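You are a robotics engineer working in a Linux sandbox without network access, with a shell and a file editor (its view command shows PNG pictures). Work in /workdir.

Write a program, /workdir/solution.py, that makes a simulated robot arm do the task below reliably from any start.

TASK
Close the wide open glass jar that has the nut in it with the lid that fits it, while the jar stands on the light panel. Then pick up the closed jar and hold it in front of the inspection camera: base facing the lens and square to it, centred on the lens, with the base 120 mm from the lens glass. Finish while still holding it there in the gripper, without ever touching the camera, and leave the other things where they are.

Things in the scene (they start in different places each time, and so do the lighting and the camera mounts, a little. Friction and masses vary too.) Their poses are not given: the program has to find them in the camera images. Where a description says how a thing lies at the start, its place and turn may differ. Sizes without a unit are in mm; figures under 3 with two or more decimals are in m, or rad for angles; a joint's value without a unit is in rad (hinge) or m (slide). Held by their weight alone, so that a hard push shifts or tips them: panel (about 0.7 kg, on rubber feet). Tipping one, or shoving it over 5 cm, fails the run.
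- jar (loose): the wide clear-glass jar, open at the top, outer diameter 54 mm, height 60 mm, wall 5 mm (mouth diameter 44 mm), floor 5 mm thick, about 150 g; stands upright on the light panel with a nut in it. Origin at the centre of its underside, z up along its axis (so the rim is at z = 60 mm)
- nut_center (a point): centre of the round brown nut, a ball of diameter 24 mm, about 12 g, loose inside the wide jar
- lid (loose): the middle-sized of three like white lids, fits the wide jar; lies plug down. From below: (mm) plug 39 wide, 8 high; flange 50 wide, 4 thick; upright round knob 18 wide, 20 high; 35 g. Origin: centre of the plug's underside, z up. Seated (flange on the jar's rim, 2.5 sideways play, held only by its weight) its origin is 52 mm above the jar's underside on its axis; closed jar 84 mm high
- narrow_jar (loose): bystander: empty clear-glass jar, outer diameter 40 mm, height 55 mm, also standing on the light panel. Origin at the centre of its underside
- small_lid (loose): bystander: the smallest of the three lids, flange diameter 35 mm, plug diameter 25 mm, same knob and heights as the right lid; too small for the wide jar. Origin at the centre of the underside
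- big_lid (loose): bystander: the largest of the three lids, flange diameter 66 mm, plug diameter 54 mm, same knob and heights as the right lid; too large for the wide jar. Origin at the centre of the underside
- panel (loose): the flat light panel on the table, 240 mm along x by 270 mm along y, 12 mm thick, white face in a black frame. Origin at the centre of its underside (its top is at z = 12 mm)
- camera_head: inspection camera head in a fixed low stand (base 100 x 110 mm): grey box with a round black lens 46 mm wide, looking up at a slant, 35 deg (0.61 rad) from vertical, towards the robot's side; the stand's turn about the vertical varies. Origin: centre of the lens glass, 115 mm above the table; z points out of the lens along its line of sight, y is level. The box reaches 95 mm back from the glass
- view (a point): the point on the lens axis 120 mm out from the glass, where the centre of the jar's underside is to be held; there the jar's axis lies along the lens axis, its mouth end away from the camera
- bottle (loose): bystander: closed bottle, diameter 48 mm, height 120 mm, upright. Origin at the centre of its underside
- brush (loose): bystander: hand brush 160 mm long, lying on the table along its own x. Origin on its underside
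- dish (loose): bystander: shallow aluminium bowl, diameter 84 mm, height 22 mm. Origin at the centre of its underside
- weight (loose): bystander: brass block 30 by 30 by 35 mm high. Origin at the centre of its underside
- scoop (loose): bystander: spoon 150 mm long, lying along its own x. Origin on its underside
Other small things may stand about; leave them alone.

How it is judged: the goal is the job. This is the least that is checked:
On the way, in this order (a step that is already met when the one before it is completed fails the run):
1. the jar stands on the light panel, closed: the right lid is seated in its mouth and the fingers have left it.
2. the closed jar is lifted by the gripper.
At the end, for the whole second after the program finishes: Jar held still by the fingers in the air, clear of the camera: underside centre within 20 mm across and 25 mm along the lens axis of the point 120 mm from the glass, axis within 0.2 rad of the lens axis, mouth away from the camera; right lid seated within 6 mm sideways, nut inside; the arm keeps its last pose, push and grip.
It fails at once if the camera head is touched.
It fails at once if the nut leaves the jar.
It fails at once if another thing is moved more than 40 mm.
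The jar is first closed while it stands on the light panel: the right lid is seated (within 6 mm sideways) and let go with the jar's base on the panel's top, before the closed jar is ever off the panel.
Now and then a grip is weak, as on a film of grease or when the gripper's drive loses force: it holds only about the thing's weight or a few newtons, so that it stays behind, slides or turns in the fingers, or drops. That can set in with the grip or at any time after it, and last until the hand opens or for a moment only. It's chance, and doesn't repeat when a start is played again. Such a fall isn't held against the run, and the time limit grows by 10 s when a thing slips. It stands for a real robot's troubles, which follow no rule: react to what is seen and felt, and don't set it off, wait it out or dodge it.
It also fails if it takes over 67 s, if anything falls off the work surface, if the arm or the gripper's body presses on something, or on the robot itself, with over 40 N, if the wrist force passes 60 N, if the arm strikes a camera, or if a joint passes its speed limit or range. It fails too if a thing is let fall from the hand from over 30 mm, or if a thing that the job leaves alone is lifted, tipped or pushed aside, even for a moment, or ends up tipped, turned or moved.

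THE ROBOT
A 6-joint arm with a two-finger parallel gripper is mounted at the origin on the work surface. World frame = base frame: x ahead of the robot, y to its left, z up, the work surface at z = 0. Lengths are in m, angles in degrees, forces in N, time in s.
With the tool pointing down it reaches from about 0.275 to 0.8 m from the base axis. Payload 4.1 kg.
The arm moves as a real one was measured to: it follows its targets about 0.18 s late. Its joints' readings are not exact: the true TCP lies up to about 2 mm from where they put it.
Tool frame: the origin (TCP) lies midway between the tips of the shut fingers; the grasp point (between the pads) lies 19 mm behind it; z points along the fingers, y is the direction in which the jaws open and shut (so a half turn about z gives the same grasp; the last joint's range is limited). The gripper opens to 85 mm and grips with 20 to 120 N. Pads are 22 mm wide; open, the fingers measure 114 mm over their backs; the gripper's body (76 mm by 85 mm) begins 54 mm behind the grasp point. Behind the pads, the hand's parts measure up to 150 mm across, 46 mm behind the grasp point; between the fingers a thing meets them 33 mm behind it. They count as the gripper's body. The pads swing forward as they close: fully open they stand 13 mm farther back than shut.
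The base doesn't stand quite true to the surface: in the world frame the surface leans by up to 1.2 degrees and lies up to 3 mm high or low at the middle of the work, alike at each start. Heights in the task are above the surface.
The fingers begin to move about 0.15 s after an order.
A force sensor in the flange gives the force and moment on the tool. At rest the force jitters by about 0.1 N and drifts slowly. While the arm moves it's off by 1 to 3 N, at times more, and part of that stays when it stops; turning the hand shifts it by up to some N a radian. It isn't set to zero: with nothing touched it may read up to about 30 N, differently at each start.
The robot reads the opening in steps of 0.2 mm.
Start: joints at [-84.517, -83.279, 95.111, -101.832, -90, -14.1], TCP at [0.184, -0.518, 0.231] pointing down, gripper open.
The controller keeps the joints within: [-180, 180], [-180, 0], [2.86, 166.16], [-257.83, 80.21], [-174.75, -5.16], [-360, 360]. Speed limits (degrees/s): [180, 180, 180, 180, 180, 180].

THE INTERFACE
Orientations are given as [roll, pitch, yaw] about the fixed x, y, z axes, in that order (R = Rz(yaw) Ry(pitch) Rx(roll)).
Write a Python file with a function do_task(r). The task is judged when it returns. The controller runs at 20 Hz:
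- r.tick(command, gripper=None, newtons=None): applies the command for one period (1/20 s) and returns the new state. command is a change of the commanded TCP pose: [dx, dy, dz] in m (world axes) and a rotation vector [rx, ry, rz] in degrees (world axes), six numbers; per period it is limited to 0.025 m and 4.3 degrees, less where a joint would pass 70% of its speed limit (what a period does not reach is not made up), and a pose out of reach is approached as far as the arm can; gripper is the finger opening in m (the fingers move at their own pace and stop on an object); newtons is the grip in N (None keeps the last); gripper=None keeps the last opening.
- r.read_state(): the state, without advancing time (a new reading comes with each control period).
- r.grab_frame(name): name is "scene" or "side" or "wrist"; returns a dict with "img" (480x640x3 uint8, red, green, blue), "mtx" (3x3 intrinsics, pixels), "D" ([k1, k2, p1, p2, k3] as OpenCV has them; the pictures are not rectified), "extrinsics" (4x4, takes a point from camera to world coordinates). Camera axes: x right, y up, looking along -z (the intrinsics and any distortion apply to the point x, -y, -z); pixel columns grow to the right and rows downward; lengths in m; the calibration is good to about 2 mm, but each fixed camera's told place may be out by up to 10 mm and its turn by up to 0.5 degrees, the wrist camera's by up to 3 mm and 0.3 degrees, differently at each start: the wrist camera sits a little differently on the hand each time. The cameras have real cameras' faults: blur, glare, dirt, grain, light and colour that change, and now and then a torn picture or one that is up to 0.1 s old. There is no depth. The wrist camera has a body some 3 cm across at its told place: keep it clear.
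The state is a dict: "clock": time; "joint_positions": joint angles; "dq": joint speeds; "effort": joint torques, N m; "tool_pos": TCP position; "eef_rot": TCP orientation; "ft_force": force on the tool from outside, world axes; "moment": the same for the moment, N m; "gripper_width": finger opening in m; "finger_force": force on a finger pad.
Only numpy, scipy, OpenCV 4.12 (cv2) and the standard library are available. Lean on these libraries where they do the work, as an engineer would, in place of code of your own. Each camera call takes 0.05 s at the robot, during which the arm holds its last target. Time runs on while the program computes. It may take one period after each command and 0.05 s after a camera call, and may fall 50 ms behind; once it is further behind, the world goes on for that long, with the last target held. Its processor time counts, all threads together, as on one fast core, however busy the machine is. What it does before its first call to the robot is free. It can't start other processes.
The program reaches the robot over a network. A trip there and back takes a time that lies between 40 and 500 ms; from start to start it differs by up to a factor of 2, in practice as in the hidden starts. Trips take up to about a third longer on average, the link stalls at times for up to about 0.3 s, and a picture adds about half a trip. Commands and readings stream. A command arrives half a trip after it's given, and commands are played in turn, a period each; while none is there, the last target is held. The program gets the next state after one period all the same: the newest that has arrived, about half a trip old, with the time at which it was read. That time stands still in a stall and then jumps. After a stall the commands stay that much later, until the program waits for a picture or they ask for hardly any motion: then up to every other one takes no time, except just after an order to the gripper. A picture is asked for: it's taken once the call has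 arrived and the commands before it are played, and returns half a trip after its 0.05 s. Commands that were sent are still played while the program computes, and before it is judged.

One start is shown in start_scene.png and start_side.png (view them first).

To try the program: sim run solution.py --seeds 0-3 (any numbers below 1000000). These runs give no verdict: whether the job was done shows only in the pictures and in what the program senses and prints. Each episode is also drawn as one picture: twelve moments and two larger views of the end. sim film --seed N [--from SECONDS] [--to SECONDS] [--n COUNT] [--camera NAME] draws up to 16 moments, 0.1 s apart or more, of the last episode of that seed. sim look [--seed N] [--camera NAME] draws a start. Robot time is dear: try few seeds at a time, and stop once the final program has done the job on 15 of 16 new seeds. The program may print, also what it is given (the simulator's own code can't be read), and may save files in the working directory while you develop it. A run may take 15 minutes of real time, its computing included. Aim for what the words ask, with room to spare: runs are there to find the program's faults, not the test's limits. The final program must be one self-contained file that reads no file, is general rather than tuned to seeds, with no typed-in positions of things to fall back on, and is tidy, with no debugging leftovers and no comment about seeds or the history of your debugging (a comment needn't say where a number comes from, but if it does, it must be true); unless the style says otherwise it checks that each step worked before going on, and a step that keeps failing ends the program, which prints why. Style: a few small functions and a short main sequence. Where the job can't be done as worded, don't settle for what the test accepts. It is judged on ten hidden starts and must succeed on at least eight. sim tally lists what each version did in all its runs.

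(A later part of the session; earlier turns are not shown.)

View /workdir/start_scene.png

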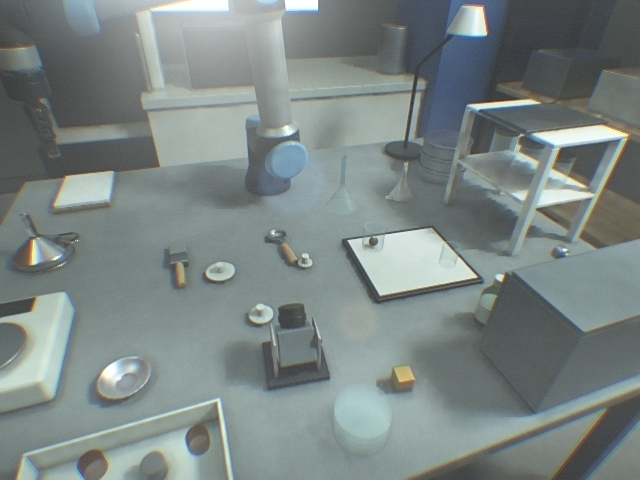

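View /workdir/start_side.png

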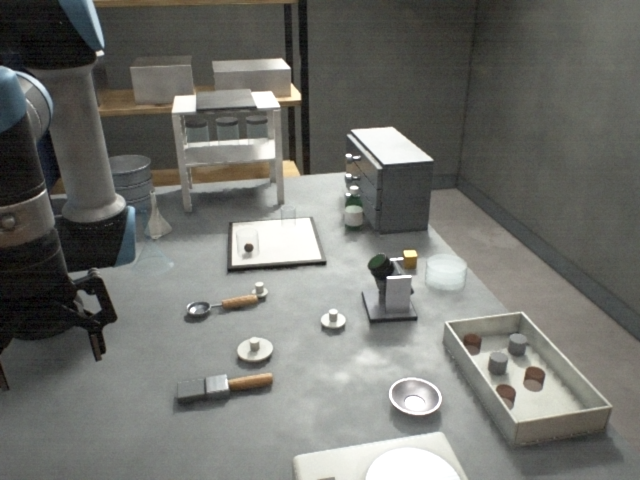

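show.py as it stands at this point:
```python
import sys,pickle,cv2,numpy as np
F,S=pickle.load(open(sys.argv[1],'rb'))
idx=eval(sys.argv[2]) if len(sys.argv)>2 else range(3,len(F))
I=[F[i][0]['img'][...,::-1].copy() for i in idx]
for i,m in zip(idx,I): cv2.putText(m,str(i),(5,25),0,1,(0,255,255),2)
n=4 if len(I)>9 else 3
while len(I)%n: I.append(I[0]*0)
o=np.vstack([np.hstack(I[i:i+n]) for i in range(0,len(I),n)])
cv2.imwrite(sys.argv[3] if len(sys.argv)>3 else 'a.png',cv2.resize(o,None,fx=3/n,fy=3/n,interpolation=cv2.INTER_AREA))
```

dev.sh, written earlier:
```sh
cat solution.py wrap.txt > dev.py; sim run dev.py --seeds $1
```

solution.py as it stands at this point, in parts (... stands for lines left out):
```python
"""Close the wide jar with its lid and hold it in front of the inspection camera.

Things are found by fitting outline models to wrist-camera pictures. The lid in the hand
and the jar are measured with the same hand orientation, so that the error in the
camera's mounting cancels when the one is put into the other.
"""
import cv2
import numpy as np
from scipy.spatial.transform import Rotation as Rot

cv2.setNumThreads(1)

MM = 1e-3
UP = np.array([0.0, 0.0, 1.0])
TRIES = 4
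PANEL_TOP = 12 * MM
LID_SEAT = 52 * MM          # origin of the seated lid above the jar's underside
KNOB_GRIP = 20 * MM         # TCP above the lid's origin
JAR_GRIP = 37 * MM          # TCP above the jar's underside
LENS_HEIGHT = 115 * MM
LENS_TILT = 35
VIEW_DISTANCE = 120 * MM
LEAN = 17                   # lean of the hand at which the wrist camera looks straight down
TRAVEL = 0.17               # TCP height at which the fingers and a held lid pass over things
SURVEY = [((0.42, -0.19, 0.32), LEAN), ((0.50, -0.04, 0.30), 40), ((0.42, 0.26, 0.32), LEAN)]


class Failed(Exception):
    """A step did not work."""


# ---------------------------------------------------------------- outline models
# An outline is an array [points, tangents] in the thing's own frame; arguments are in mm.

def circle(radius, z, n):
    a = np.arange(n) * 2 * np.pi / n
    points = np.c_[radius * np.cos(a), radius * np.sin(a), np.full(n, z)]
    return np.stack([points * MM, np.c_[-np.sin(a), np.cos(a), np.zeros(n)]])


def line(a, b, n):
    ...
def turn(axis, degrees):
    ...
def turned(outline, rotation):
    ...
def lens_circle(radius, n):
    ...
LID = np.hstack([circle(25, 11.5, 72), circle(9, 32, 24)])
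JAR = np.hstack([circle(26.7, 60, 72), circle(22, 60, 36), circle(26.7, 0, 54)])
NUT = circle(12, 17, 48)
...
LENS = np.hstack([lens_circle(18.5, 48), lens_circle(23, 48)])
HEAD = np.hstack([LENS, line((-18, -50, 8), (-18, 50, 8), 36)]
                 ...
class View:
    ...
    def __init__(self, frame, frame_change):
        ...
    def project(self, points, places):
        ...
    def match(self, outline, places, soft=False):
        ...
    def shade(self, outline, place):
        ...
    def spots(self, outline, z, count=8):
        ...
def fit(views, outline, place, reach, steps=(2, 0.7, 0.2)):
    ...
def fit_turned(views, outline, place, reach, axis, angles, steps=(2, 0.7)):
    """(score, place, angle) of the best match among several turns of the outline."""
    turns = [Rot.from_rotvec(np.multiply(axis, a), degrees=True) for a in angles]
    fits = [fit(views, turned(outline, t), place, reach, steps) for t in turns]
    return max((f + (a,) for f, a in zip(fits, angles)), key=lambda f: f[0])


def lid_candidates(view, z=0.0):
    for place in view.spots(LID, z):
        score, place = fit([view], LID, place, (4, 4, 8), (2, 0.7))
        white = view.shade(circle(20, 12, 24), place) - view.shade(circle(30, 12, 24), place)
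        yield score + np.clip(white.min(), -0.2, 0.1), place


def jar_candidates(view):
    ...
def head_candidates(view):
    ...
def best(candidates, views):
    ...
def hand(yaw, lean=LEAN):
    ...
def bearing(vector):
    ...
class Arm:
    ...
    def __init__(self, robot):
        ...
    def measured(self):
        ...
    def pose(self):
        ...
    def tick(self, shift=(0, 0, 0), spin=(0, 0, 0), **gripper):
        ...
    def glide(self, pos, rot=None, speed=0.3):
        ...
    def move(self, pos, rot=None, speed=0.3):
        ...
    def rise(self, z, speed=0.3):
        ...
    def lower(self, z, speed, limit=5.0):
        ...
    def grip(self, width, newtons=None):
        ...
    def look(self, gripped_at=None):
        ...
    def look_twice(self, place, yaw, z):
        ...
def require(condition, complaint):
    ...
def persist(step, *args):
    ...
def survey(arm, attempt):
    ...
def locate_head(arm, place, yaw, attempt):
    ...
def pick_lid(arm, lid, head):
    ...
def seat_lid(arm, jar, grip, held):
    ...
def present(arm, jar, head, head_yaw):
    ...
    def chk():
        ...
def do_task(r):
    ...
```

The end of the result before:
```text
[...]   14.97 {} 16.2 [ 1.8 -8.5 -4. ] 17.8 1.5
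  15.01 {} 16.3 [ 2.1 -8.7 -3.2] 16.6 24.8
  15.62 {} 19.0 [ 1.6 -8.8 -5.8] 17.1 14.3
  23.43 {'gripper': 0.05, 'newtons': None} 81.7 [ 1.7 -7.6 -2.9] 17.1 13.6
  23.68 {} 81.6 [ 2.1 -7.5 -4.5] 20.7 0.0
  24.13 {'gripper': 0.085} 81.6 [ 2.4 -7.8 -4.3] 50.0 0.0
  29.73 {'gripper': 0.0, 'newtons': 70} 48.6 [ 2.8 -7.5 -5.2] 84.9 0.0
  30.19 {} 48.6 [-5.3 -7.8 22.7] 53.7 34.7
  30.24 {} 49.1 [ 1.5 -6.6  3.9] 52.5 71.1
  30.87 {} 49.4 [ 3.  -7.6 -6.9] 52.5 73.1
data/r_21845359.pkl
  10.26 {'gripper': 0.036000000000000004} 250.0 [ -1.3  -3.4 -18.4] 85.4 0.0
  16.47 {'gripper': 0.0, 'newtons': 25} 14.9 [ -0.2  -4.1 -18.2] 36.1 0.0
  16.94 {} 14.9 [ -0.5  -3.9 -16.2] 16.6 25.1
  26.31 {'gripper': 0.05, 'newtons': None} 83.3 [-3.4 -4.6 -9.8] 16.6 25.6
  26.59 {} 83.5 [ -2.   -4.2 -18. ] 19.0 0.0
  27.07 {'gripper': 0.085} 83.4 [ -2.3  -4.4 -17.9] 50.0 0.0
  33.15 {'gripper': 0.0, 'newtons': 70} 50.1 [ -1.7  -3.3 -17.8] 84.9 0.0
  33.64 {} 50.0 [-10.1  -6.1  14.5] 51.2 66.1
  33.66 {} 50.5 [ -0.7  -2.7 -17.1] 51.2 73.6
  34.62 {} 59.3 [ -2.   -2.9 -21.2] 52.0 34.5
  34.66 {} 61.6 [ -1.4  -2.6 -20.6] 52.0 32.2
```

```bash
cd /workdir; cat > t.py <<'E'
from solution import *
import pickle,glob,time
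np.set_printoptions(precision=1,suppress=True,legacy='1.25')
def T(s):
    m=np.eye(4);m[:3,:3]=turn('xyz',s['eef_rot']).as_matrix();m[:3,3]=s['tool_pos'];return m
M={'cur':LID,'top':np.hstack([circle(25,12,72),circle(9,32,48)]),'top247':np.hstack([circle(24.7,12,72),circle(8.9,32,48)]),'both':np.hstack([circle(24.7,12,72),circle(24.7,8,72)[:,np.r_[0:12,60:72]],circle(8.9,32,48)])}
ims=[]
for n in sorted(glob.glob('data/r_*')):
    F,S=pickle.load(open(n,'rb'))
    for i in (12,13,14):
        f,s=F[i];G=np.diag([1.,-1,-1,1]);v=View(f,G@np.linalg.inv(T(s)))
        for k,m in M.items():
            sc,p,a=fit_turned([v],m,np.array([0,0,.015]),(6,6,6),[0,1,0],np.arange(-10,11,1.),(2,.7,.2));print(i,k,round(sc,2),p*1e3,a)
        sc,q=fit([v],circle(26.7,0,72)[:,np.r_[0:15,57:72]],np.array([0,0,p[2]-.052]),(8,8,0));print('   base',sc,q*1e3)
        im=cv2.resize(f['img'][...,::-1],None,fx=2,fy=2);u,w=v.project(turned(m,turn('y',a))[0],p[None])
        for x,y in zip(u[0],w[0]): cv2.circle(im,(int(2*x+1),int(2*y+1)),1,(0,0,255),-1)
        ims.append(im[360:,140:740])
cv2.imwrite('a.png',np.vstack([np.hstack(ims[:3]),np.hstack(ims[3:6])]))
E
python3 t.py
```

View /workdir/a.png

```text
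12 cur 0.36 [ 1.1  3.3 16.1] 1.0
12 top 0.36 [-0.8  3.8 13.7] 0.0
12 top247 0.34 [ 0.   3.5 14.8] 0.0
12 both 0.38 [ 0.   3.5 14.8] 0.0
   base 0.5695844 [  0.    3.8 -37.2]
13 cur 0.36 [ 0.9  3.5 15.5] 3.0
13 top 0.34 [ 1.7  2.9 16.3] 0.0
13 top247 0.34 [ 2.3  2.8 17.3] 0.0
13 both 0.38 [-0.2  3.5 14.4] 0.0
   base 0.44401363 [  0.    3.6 -37.6]
14 cur 0.49 [-1.5  5.3 13.7] 1.0
14 top 0.45 [-0.7  5.1 14.1] 0.0
14 top247 0.46 [-0.5  4.9 14.8] 1.0
14 both 0.45 [-0.5  4.9 14.8] 1.0
   base 0.5465122 [  0.2   3.8 -37.2]
12 cur 0.52 [-0.5  0.2 14.3] 0.0
12 top 0.49 [ 0.   0.2 14.3] -1.0
12 top247 0.48 [ 0.3  0.  15.1] 0.0
12 both 0.5 [ 0.2  0.  15. ] 0.0
   base 0.641678 [ -0.2   0.9 -37. ]
13 cur 0.54 [-0.9  0.2 14.1] 0.0
13 top 0.53 [-0.2  0.  14.3] -1.0
13 top247 0.52 [ 0.5 -0.2 15.3] -1.0
13 both 0.53 [ 0.5 -0.2 15.3] -1.0
   base 0.6197157 [ -0.4   0.9 -36.7]
14 cur 0.42 [-1.3  1.5 16. ] 2.0
14 top 0.36 [-4.2  2.5 12.3] 0.0
14 top247 0.37 [-0.4  1.1 17. ] 2.0
14 both 0.39 [-2.7  2.  14.5] 1.0
   base 0.6259983 [ -0.5   1.3 -37.5]
```

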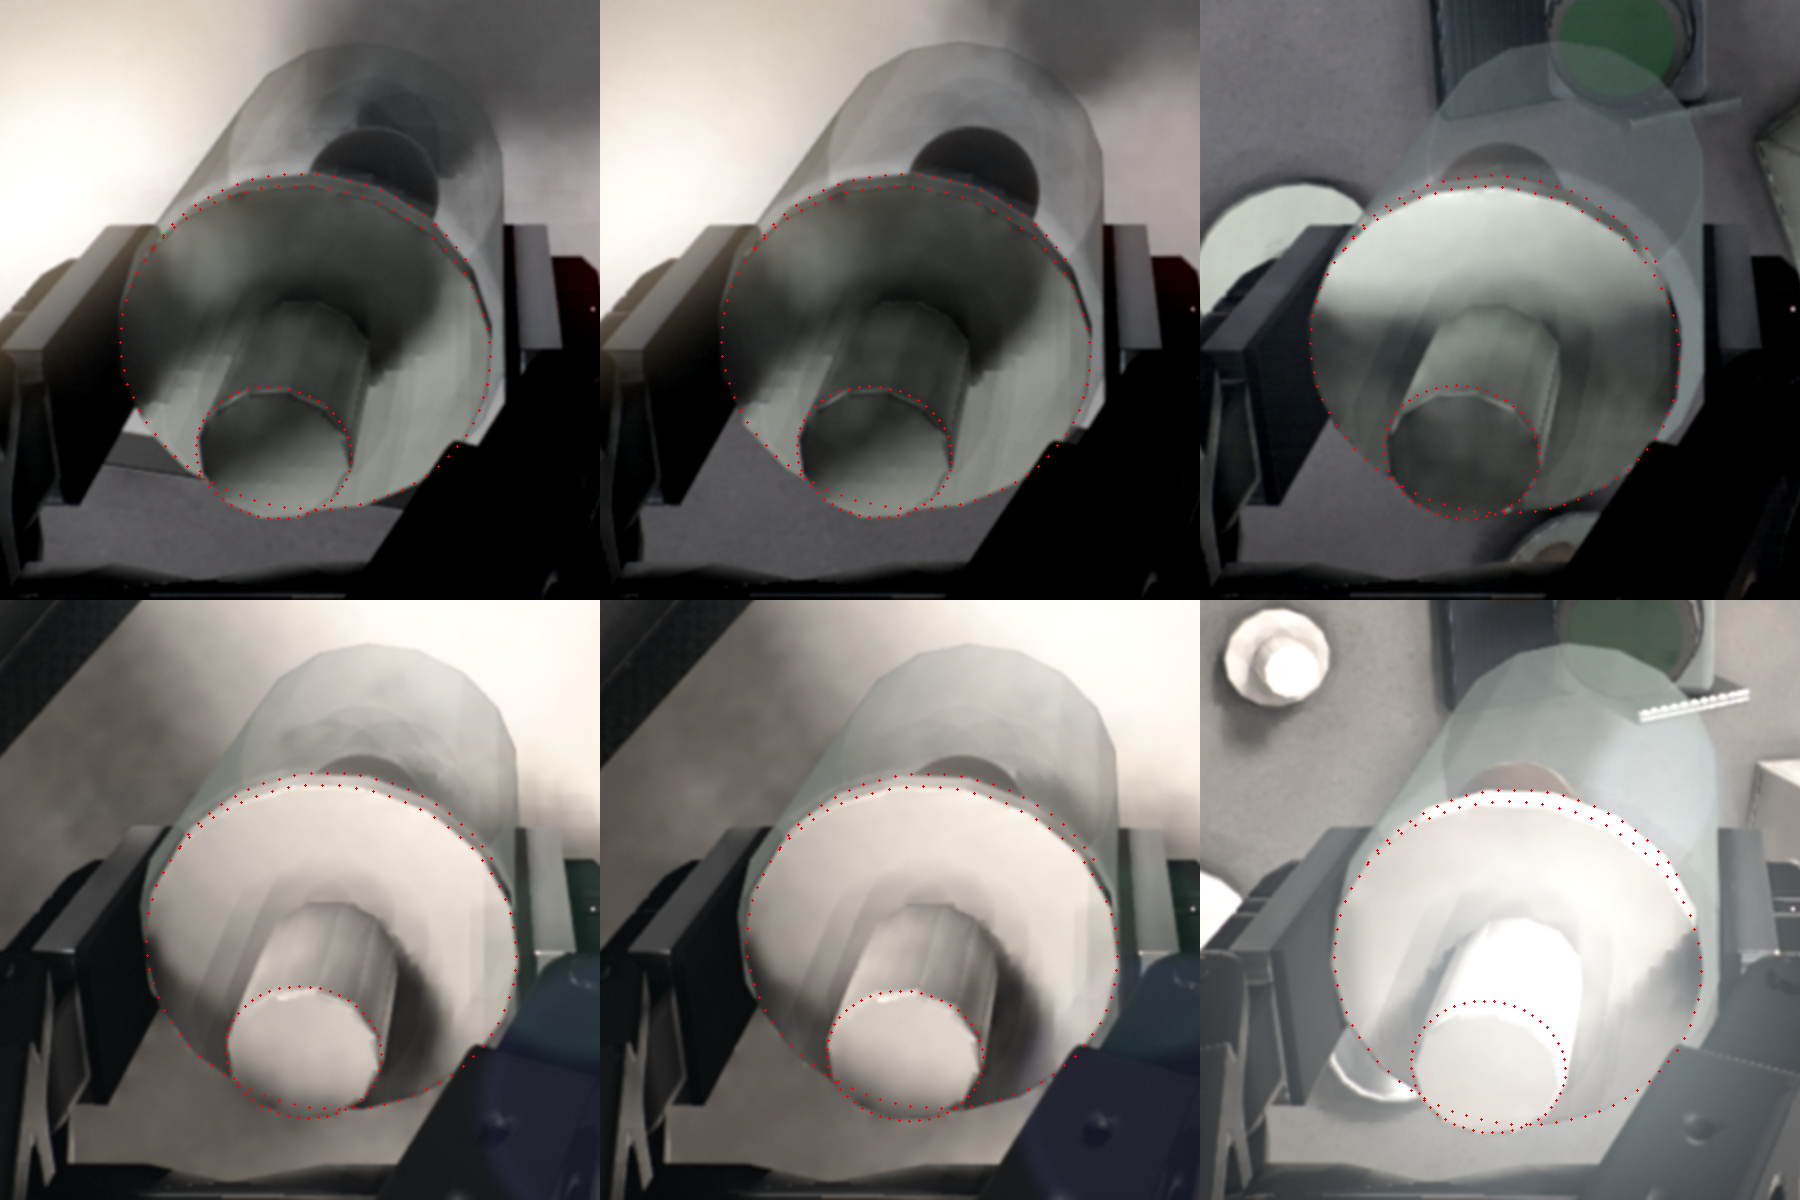

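```bash
cd /workdir; python3 - <<'E'
s=open('solution.py').read()
top=s[:s.index('def lid_candidates')]
top=top.replace('''import cv2
import numpy''','''from types import SimpleNamespace

import cv2
import numpy''')
top=top.replace('''    """A step did not work."""
''','''    """A step did not work."""


def require(condition, complaint):
    if not condition:
        raise Failed(complaint)
''')
top=top.replace('''LENS_HEIGHT = 115 * MM
''','''KNOB_WIDTH = 18 * MM
JAR_WIDTH = 54 * MM
TEST_LIFT = 12 * MM         # short enough for the pads to stay on a thing that stays behind
LENS_HEIGHT = 115 * MM
''')
top=top.replace('''SURVEY = [''','''ABOVE_JAR = 115 * MM        # TCP above the jar's underside when looking at it
# TCP positions and leans from which the wrist camera sweeps the table.
SURVEY = [''')
rest='''def lid_candidates(view, heights=(0.0,)):
    for place in np.vstack([view.spots(LID, z) for z in heights]):
        score, place = fit([view], LID, place, (4, 4, 12), (2, 0.7))
        white = view.shade(circle(20, 12, 24), place) - view.shade(circle(30, 12, 24), place)
        yield score + np.clip(white.min(), -0.2, 0.1), place


def jar_candidates(view):
    for nut in view.spots(NUT, PANEL_TOP):
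        _, nut = fit([view], NUT, nut, (2, 2, 0), (0.7,))
        dark = view.shade(circle(17, 17, 24), nut) - view.shade(circle(9, 17, 24), nut)
        score, place = fit([view], JAR, nut, (12, 12, 0), (2, 0.7))
        yield score + np.clip(dark[2], -0.3, 0.3), place


def head_candidates(view):
    for place in view.spots(LENS, 0.0, 5):
        score, place, yaw = fit_turned([view], HEAD, place, (4, 4, 0), UP, range(-60, 61, 5))
        red, green, blue = view.shade(lens_circle(12, 24), place)
        yield score + np.clip(green - max(red, blue), -0.1, 0.1), (place, yaw)


def find(name, least, views, candidates, *args):
    """The best candidate in any of the views."""
    score, found = max((c for v in views for c in candidates(v, *args)), key=lambda c: c[0])
    print('DBG find', name, score, found)
    require(score > least, f"the {name} is not to be seen")
    return found


# ---------------------------------------------------------------- moving

def hand(yaw, lean=LEAN):
    """Fingers down, leaning outwards along the heading yaw, on which side the camera is."""
    return turn("z", yaw) * turn("y", -lean) * turn("x", 180)


def bearing(vector):
    return np.degrees(np.arctan2(vector[1], vector[0]))


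def viewpoint(place, yaw, z, left=-38 * MM):
    """TCP position from which a place is seen ahead of the fingers."""
    return np.r_[place[:2], z] + turn("z", yaw).apply([-70 * MM, left, 0])


class Arm:
    """The robot, the pose it was last commanded to and, while it holds a thing, the grip."""

    def __init__(self, robot):
        self.robot = robot
        self.state = robot.read_state()
        self.pos, self.rot = self.measured()
        self.grip = None

    def measured(self):
        return np.array(self.state["tool_pos"]), turn("xyz", self.state["eef_rot"])

    def tick(self, shift=(0, 0, 0), spin=(0, 0, 0), **gripper):
        self.state = self.robot.tick([*shift, *spin], **gripper)
        self.pos = self.pos + shift
        self.rot = Rot.from_rotvec(spin, degrees=True) * self.rot
        return self.state

    def glide(self, pos, rot=None, speed=0.3):
        """Send a smooth straight move, without waiting for the arm to arrive."""
        shift = pos - self.pos
        spin = np.zeros(3) if rot is None else (rot * self.rot.inv()).as_rotvec(degrees=True)
        cruise = np.linalg.norm(shift) / speed
        seconds = max(cruise, np.sqrt(cruise), np.linalg.norm(spin) / 50)
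        t = np.linspace(0, 1, int(seconds * 20) + 2)
        for share in np.diff(t * t * (3 - 2 * t)):
            self.tick(shift * share, spin * share)

    def move(self, pos, rot=None, speed=0.3):
        """Glide and wait for the arm; what the controller cut short is sent once more."""
        rot = self.rot if rot is None else rot
        for _ in range(2):
            self.glide(pos, rot, speed)
            for _ in range(30):
                self.tick()
                at, facing = self.measured()
                if np.linalg.norm(at - pos) < 0.4 * MM and (facing * rot.inv()).magnitude() < 0.003:
                    return
            print('DBG resend')
            self.pos, self.rot = at, facing
        raise Failed(f"the arm did not reach {np.round(pos, 3)}")

    def rise(self, z, speed=0.3):
        if self.pos[2] < z:
            self.glide(np.r_[self.pos[:2], z], speed=speed)

    def lower(self, z, speed):
        """Go down to z, or until something pushes back; returns how far short it stopped."""
        rest = np.mean([self.tick()["ft_force"] for _ in range(3)], axis=0)
        for _ in range(int((self.pos[2] - z) / speed * 20) + 30):
            force = self.tick(-UP * np.clip(self.pos[2] - z, 0, speed / 20))["ft_force"]
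            height = self.measured()[0][2]
            if np.linalg.norm(force - rest) > 5:
                self.tick(UP * (height - self.pos[2]))
                break
            if height < z + 0.3 * MM:
                break
        print('DBG lower', height - z, force - rest)
        return height - z

    def fingers(self, width, newtons=None):
        """Order an opening and wait until the fingers have stopped."""
        states = [self.tick(gripper=width, newtons=newtons)]
        for _ in range(50):
            states.append(self.tick())
            clocks = [s["clock"] for s in states]
            recent = [s["gripper_width"] for s in states[-4:]]
            if (len(states) > 10 and clocks[-1] > max(clocks[0] + 0.55, clocks[-4] + 0.1)
                    and np.ptp(recent) < 0.3 * MM):
                break

    def grasp(self, width, newtons):
        """Close gently on a thing of the given width."""
        for opening in width + np.arange(12, -2, -2) * MM:
            self.tick(gripper=opening, newtons=newtons)
        self.fingers(0.0)
        self.grip = SimpleNamespace(pos=self.pos, rot=self.rot, width=width)
        require(self.holds(), "the fingers missed")

    def holds(self):
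        return -4.5 * MM < self.state["gripper_width"] - self.grip.width < 3 * MM

    def release(self):
        self.fingers(self.grip.width + 22 * MM)
        self.grip = None

    def put_back(self):
        """Set down what is still in the fingers where it was picked up, and let go."""
        if self.grip is None:
            return
        if self.state["gripper_width"] > 10 * MM:
            if np.linalg.norm((self.pos - self.grip.pos)[:2]) > MM:
                self.rise(TRAVEL, 0.2)
                self.glide(np.r_[self.grip.pos[:2], self.pos[2]], self.grip.rot, 0.2)
            self.move(np.minimum(self.pos, self.grip.pos + 20 * MM * UP), speed=0.2)
            self.lower(self.grip.pos[2], 0.01)
        self.release()

    def carried(self):
        """The transform by which a firmly held thing has moved since it was gripped."""
        rotation = self.rot * self.grip.rot.inv()
        matrix = np.eye(4)
        matrix[:3, :3] = rotation.as_matrix()
        matrix[:3, 3] = self.pos - rotation.apply(self.grip.pos)
        return matrix

    def look(self, frame_change=np.eye(4)):
        return View(self.robot.grab_frame("wrist"), frame_change)


# ---------------------------------------------------------------- measuring

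def survey(arm, attempt):
    """Pictures of the whole work area, from other places at each attempt."""
    arm.rise(TRAVEL)
    views = []
    for pos, lean in SURVEY:
        arm.move(np.add(pos, [(0, -0.05, 0.05, 0)[attempt], 0, 0]), hand(0, lean))
        views.append(arm.look())
    return views


def locate(arm, outline, place, yaw, z):
    """A thing's exact place from two pictures side by side, or None if they don't both show it."""
    arm.rise(z)
    for _ in range(2):
        views = []
        for left in (-38 * MM, 22 * MM):
            arm.move(viewpoint(place, yaw, z, left), hand(yaw))
            views.append(arm.look())
        _, found = fit(views, outline, place, (14, 14, 12))
        scores = [v.match(outline, found[None])[0] for v in views]
        print('DBG locate', np.array(scores), found)
        if min(scores) > max(0.22, 0.6 * max(scores)):
            return found
        if max(scores) < 0.22:
            break
    return None


def lid_in_hand(arm, lid, most_slide, turns=(0,)):
    """Where the lid is in the grip: its place as if the hand were back where it closed."""
    require(arm.holds(), "it has left the fingers")
    jaws = arm.grip.rot.apply([0, 1, 0])
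    for _ in range(2):
        view = arm.look(np.linalg.inv(arm.carried()))
        score, place, angle = fit_turned([view], LID, lid - 6 * MM * UP, (8, 8, 10), jaws, turns)
        print('DBG inhand', score, place - lid, angle, arm.state['gripper_width'], arm.state['finger_force'])
        if score > 0.2 and lid[2] - place[2] < most_slide and abs(angle) < 8:
            return fit([view], LID, place, (1, 1, 1), (0.2,))[1]
    raise Failed("it has slid or turned in the fingers")


def jar_slide(arm, scene, most):
    """How far the held jar has slid out of the fingers; fails if it has turned or lost its lid."""
    return scene.lid[2] - lid_in_hand(arm, scene.lid, most, range(-15, 16, 3))[2]


def is_closed(arm, scene):
    """Look whether the lid lies at its seat's height in the jar, and note where it is."""
    seat = scene.jar + LID_SEAT * UP
    lid = locate(arm, LID, seat, bearing(seat), scene.jar[2] + ABOVE_JAR)
    if lid is None:
        return False
    print('DBG closed', lid - seat)
    scene.lid = lid
    if abs(lid[2] - seat[2]) > 3 * MM:
        return False
    if np.linalg.norm((lid - seat)[:2]) > 3.5 * MM:
        scene.jar[:2] = lid[:2]
    return True


# ---------------------------------------------------------------- the steps

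def find_things(arm, scene, attempt):
    views = survey(arm, attempt)
    scene.lid = find("lid", 0.55, views, lid_candidates)
    scene.jar = find("jar", 0.5, views, jar_candidates)
    head, yaw = find("camera head", 0.33, views, head_candidates)
    views = []
    for left in (0.06, -0.02):
        arm.move(head + turn("z", yaw).apply([-0.13, left, 0.25]), hand(yaw, 30))
        views.append(arm.look())
    _, head, yaw = fit_turned(views, HEAD, head, (8, 8, 10), UP, yaw + np.arange(-8, 9, 4))
    score, scene.head, scene.head_yaw = fit_turned(
        views, HEAD, head, (2, 2, 2), UP, yaw + np.arange(-3, 3.1, 0.5), (0.7,))
    print('DBG head', score, scene.head, scene.head_yaw)
    require(score > 0.25, "the camera head does not match its outline")


def lid_yaw(scene):
    """Heading for taking the lid: near the camera head, the hand leans away from that."""
    to_head = scene.head - scene.lid
    return np.clip(bearing(to_head if np.linalg.norm(to_head) < 0.2 else scene.lid), -60, 60)


def pick_lid(arm, scene, attempt):
    arm.rise(TRAVEL)
    arm.tick(gripper=2 * KNOB_WIDTH)
    lid = locate(arm, LID, scene.lid, lid_yaw(scene), TRAVEL)
    if lid is None:
        heights = (0.0, PANEL_TOP + LID_SEAT)
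        scene.lid = find("lid", 0.4, survey(arm, attempt), lid_candidates, heights)
        lid = locate(arm, LID, scene.lid, lid_yaw(scene), TRAVEL)
        require(lid is not None, "the lid does not lie upright where it was seen")
    scene.lid = lid
    arm.glide(np.r_[lid[:2], TRAVEL])
    arm.move(lid + (KNOB_GRIP + 17 * MM) * UP)
    require(arm.lower(lid[2] + KNOB_GRIP, 0.025) < 4 * MM, "the fingers met something above the lid")
    arm.grasp(KNOB_WIDTH, 30)
    arm.move(arm.pos + TEST_LIFT * UP, speed=0.1)
    lid_in_hand(arm, lid, 4 * MM)


def seat_lid(arm, scene):
    yaw = bearing(scene.jar)
    arm.rise(TRAVEL, 0.2)
    arm.glide(viewpoint(scene.jar, yaw, TRAVEL), hand(yaw), 0.25)
    for _ in range(2):
        require(arm.holds(), "the lid has left the fingers")
        jar = locate(arm, JAR, scene.jar, yaw, scene.jar[2] + ABOVE_JAR)
        require(jar is not None, "the open jar is not where it was seen")
        scene.jar = jar
        lid = (arm.carried() @ np.r_[lid_in_hand(arm, scene.lid, 8 * MM), 1])[:3]
        seated = arm.pos + jar + LID_SEAT * UP - lid
        arm.glide(seated + 25 * MM * UP, speed=0.2)
        arm.move(seated + 13 * MM * UP)
        if arm.lower(seated[2] - 1.5 * MM, 0.01) < 4.5 * MM:
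            arm.release()
            return
    raise Failed("the lid catches on the rim")


def close_jar(arm, scene, attempt):
    pick_lid(arm, scene, attempt)
    seat_lid(arm, scene)
    require(is_closed(arm, scene), "the lid is not seated")


def lift_jar(arm, scene, z):
    jar = scene.jar
    arm.tick(gripper=85 * MM)
    arm.glide(jar + ABOVE_JAR * UP, hand(bearing(jar), 0))
    arm.move(jar + (JAR_GRIP + 13 * MM) * UP)
    require(arm.lower(jar[2] + JAR_GRIP, 0.025) < 4 * MM, "the fingers met something above the jar")
    arm.grasp(JAR_WIDTH, 70)
    for height in (arm.pos[2] + TEST_LIFT, z):
        arm.move(np.r_[arm.pos[:2], height], speed=0.13)
        jar_slide(arm, scene, 5 * MM)
        require(arm.state["finger_force"] > 8, "the grip is weak")


def show_jar(arm, scene, attempt):
    """Hold the jar on the lens axis, with one finger under it so that its weight can't turn it."""
    if attempt and not is_closed(arm, scene):
        close_jar(arm, scene, attempt)
    lens = turn("z", scene.head_yaw) * turn("y", -LENS_TILT)
    axis = lens.apply(UP)
    goal = scene.head + LENS_HEIGHT * UP + (VIEW_DISTANCE + JAR_GRIP) * axis
    lift_jar(arm, scene, goal[2])
    slide = 0.0
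    for _ in range(3):
        arm.move(goal + slide * axis, lens * hand(90, 0), 0.2)
        allowed_for, slide = slide, jar_slide(arm, scene, 12 * MM)
        if abs(slide - allowed_for) < 3 * MM:
            return
    raise Failed("the jar keeps sliding")


def persist(step, arm, scene):
    """Repeat a step until it works, a few times at most."""
    for attempt in range(TRIES):
        try:
            return step(arm, scene, attempt)
        except Failed as why:
            print(f"{step.__name__}, try {attempt + 1}: {why}")
            arm.put_back()
    raise Failed(f"{step.__name__} keeps failing")


def do_task(r):
    arm, scene = Arm(r), SimpleNamespace()
    try:
        for step in (find_things, close_jar, show_jar):
            persist(step, arm, scene)
        print("The closed jar is in front of the inspection camera.")
    except Failed as why:
        print(f"Stopped: {why}")
'''
open('solution.py','w').write(top+rest)
E
sh dev.sh 3-6
```

```text
seed 3: ran (42.21 s, 0.52 s of it while the program computed)
  peaks (forces smoothed over 0.04 s; joint_speed as a share of its limit): {'wrist_N': 8.46, 'joint_speed': 0.43}
  printed:
    [5.7 #2] DBG find lid 0.87357277 [ 0.4414 -0.3706 -0.0066]
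    [5.8 #2] DBG find jar 0.7965046 [0.4793 0.2706 0.012 ]
    [6.0 #2] DBG find camera head 0.6186289 (array([0.695 , 0.0228, 0.    ]), -15)
    [9.1 #4] DBG head 0.5414083 [0.6951 0.0221 0.0012] -14.5
    [12.7 #6] DBG locate [0.7428 0.7806] [ 0.4423 -0.3701 -0.0051]
    [15.8 #6] DBG lower 0.000250667750631442 [ 1.099 -0.24   0.594]
    [17.8 #7] DBG inhand 0.34656906 [ 0.      0.002  -0.0027] 0 0.016347999999999998 29.356770515441895
    [23.3 #9] DBG locate [0.5001 0.546 ] [0.4771 0.2701 0.0143]
    [23.5 #10] DBG inhand 0.3421048 [ 0.      0.0013 -0.0006] 0 0.016347999999999998 29.345000982284546
    [28.0 #10] DBG lower 0.00032028087509039516 [-0.1359 -1.0014  4.0415]
    [31.6 #12] DBG locate [0.5053 0.5431] [0.4782 0.2706 0.0651]
    [31.6 #12] DBG closed [ 0.0011  0.0005 -0.0012]
    [34.3 #12] DBG lower 0.00023268347616410556 [ 0.2674 -0.2012 -0.3064]
    [36.3 #13] DBG inhand 0.4515771 [-0.002   0.0007 -0.0006] 0 0.050996 72.9547697911039
    [38.6 #14] DBG inhand 0.49961075 [-0.002   0.0007 -0.0013] 0 0.050996 72.9718518583104
    [40.8 #15] DBG inhand 0.40957603 [-0.002  0.002  0.   ] 3 0.050996 72.99189230427146
    [40.8 #15] The closed jar is in front of the inspection camera.
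    data/r_22049338.pkl
seed 4: ran (40.91 s, 0.49 s of it while the program computed)
  peaks (forces smoothed over 0.04 s; joint_speed as a share of its limit): {'wrist_N': 7.88, 'joint_speed': 0.5}
  printed:
    [5.8 #2] DBG find lid 0.83264965 [ 0.5043 -0.2311 -0.0099]
    [5.8 #2] DBG find jar 0.81367594 [0.5538 0.3101 0.012 ]
    [6.0 #2] DBG find camera head 0.50192696 (array([ 0.6653, -0.1823,  0.    ]), 25)
    [9.6 #4] DBG head 0.5476079 [ 0.666  -0.181  -0.0053] 23.0
    [12.2 #6] DBG locate [0.7009 0.7128] [ 0.5036 -0.2296 -0.009 ]
    [15.3 #6] DBG lower 0.00021582314798668234 [-0.045  -0.2857 -0.4551]
    [17.2 #7] DBG inhand 0.2986467 [-0.0007  0.0013 -0.0019] 0 0.016592 29.36994105577469
    [22.3 #9] DBG locate [0.4508 0.4897] [0.5516 0.3104 0.0107]
    [22.5 #10] DBG inhand 0.26004207 [-0.0013  0.002  -0.0019] 0 0.016592 29.373830258846283
    [25.7 #10] DBG lower 0.00022150820295414875 [ 0.4574  0.6002 -0.3426]
    [29.2 #12] DBG locate [0.5506 0.5983] [0.5525 0.3104 0.0633]
    [29.2 #12] DBG closed [0.0009 0.     0.0006]
    [31.9 #12] DBG lower 0.00018963963052250066 [ 0.0874 -0.7555 -0.1303]
    [33.8 #13] DBG inhand 0.35666123 [0.002  0.002  0.0013] 3 0.052216 73.22953060269356
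    [36.1 #14] DBG inhand 0.42650548 [-0.0014  0.     -0.0001] 0 0.052216 73.23848716914654
    [39.5 #15] DBG inhand 0.32083902 [-0.0026  0.002   0.0001] 0 0.052216 73.25616133399308
    [39.5 #15] The closed jar is in front of the inspection camera.
    data/r_22050945.pkl
seed 5: stopped at 67.00 s: out of time (67.0 s, 0.45 s of it while the program computed)
  peaks (forces smoothed over 0.04 s; joint_speed as a share of its limit): {'wrist_N': 2.13, 'joint_speed': 0.41}
  printed:
    [6.1 #2] DBG find lid 0.7904634 [ 0.4313 -0.1176  0.0026]
    [6.1 #2] DBG find jar 0.8595108 [0.5722 0.3898 0.012 ]
    [6.4 #2] DBG find camera head 0.6302338 (array([ 0.6276, -0.121 ,  0.    ]), -15)
    [9.8 #4] DBG head 0.569129 [ 0.6277 -0.1217 -0.0007] -15.5
    [12.7 #6] DBG locate [0.7586 0.779 ] [ 0.4308 -0.1154 -0.0048]
    [15.8 #6] DBG lower 0.00020113192984125457 [ 0.3143 -0.1485  0.1277]
    [17.9 #7] DBG inhand 0.38402784 [-0.0007  0.0007 -0.0001] 0 0.016347999999999998 29.487866163253784
    [23.0 #9] DBG locate [0.5537 0.5219] [0.5687 0.3907 0.0138]
    [23.3 #10] DBG inhand 0.23762274 [-0.0007  0.002  -0.0094] 0 0.016347999999999998 29.490085244178772
    [23.5 #11] DBG inhand 0.24420996 [-0.0007  0.002  -0.0094] 0 0.016347999999999998 29.490085244178772
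    [23.5 #11] close_jar, try 1: it has slid or turned in the fingers
    [30.4 #11] DBG lower 0.0002828995304406199 [0.1435 0.65   0.2782]
    [34.5 #13] DBG locate [0.7537 0.7754] [ 0.4308 -0.1161 -0.0043]
    [37.6 #13] DBG lower 0.00021657370225287853 [ 0.1412 -1.1107 -0.179 ]
    [39.7 #14] DBG inhand 0.3820436 [-0.0007  0.0007 -0.0014] 0 0.016347999999999998 29.515222012996674
    [44.8 #16] DBG locate [0.5635 0.5269] [0.5687 0.3909 0.0132]
    [45.0 #17] DBG inhand 0.24719818 [-0.0007  0.002  -0.0101] 0 0.016347999999999998 29.5180606842041
    [45.4 #18] DBG inhand 0.24389923 [-0.0007  0.002  -0.0101] 0 0.016347999999999998 29.5180606842041
    [45.4 #18] close_jar, try 2: it has slid or turned in the fingers
    [52.3 #18] DBG lower 0.00022560168123855057 [ 0.3957  0.0702 -1.2426]
    [56.7 #20] DBG locate [0.776  0.7691] [ 0.4308 -0.1166 -0.0044]
    [59.8 #20] DBG lower 0.0001816589583314432 [-0.9604  0.1936  0.9388]
    [61.9 #21] DBG inhand 0.36833987 [-0.0007  0.0007 -0.0014] 0 0.016347999999999998 29.524612426757812
    data/r_22069029.pkl
seed 6: ran (45.73 s, 0.49 s of it while the program computed)
  peaks (forces smoothed over 0.04 s; joint_speed as a share of its limit): {'wrist_N': 14.97, 'joint_speed': 0.53}
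  printed:
    [6.2 #2] DBG find lid 0.80199176 [ 0.4589 -0.307   0.0019]
    [6.2 #2] DBG find jar 0.85589623 [0.4162 0.2049 0.012 ]
    [6.4 #2] DBG find camera head 0.5572749 (array([ 0.6545, -0.1444,  0.    ]), 15)
    [10.2 #4] DBG head 0.49784088 [ 0.6545 -0.1444 -0.0008] 16.0
    [13.6 #6] DBG locate [0.7384 0.7386] [ 0.4592 -0.307  -0.0034]
    [16.8 #6] DBG lower 0.00013675778964143334 [ 0.1328 -0.6478  0.015 ]
    [19.0 #7] DBG inhand 0.3583529 [ 0.      0.0007 -0.0001] 0 0.016104 29.251998960971832
    [24.3 #9] DBG locate [0.2054 0.4354] [0.4144 0.2049 0.0136]
    [26.9 #11] DBG locate [0.269  0.4025] [0.4144 0.2049 0.0131]
    [27.1 #12] DBG inhand 0.2675222 [ 0.      0.0007 -0.0001] 0 0.016104 29.267136454582214
    [30.3 #12] DBG lower 0.001538028845250991 [-1.4872 -0.2557  6.5879]
    [34.2 #14] DBG locate [0.2499 0.3489] [0.4149 0.2049 0.0663]
    [34.2 #14] DBG closed [0.0005 0.     0.0012]
    [37.1 #14] DBG lower 0.0002977129951333979 [-0.1179 -0.188  -0.2865]
    [39.1 #15] DBG inhand 0.37608972 [0.0021 0.0007 0.0001] 0 0.05124 72.9390509845689
    [41.4 #16] DBG inhand 0.50395375 [-0.0007  0.     -0.0027] 0 0.05124 72.94485872145742
    [44.3 #17] DBG inhand 0.36850676 [-0.0014  0.0013 -0.0021] 0 0.05124 72.9984282120131
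    [44.3 #17] The closed jar is in front of the inspection camera.
    data/r_22054110.pkl
seed 3 drawn, picture: /workdir/pics/film_12_3.png
seed 4 drawn, picture: /workdir/pics/film_12_4.png
seed 5 drawn, picture: /workdir/pics/film_12_5.png
seed 6 drawn, picture: /workdir/pics/film_12_6.png
4 run
```

```bash
cd /workdir; python3 show.py data/r_22069029.pkl "[7,9,10,14,17,18]" a.png; python3 show.py data/r_22054110.pkl "[7,8,9,10,11,12,13,14,17]" b.png
```

View /workdir/a.png

View /workdir/b.png

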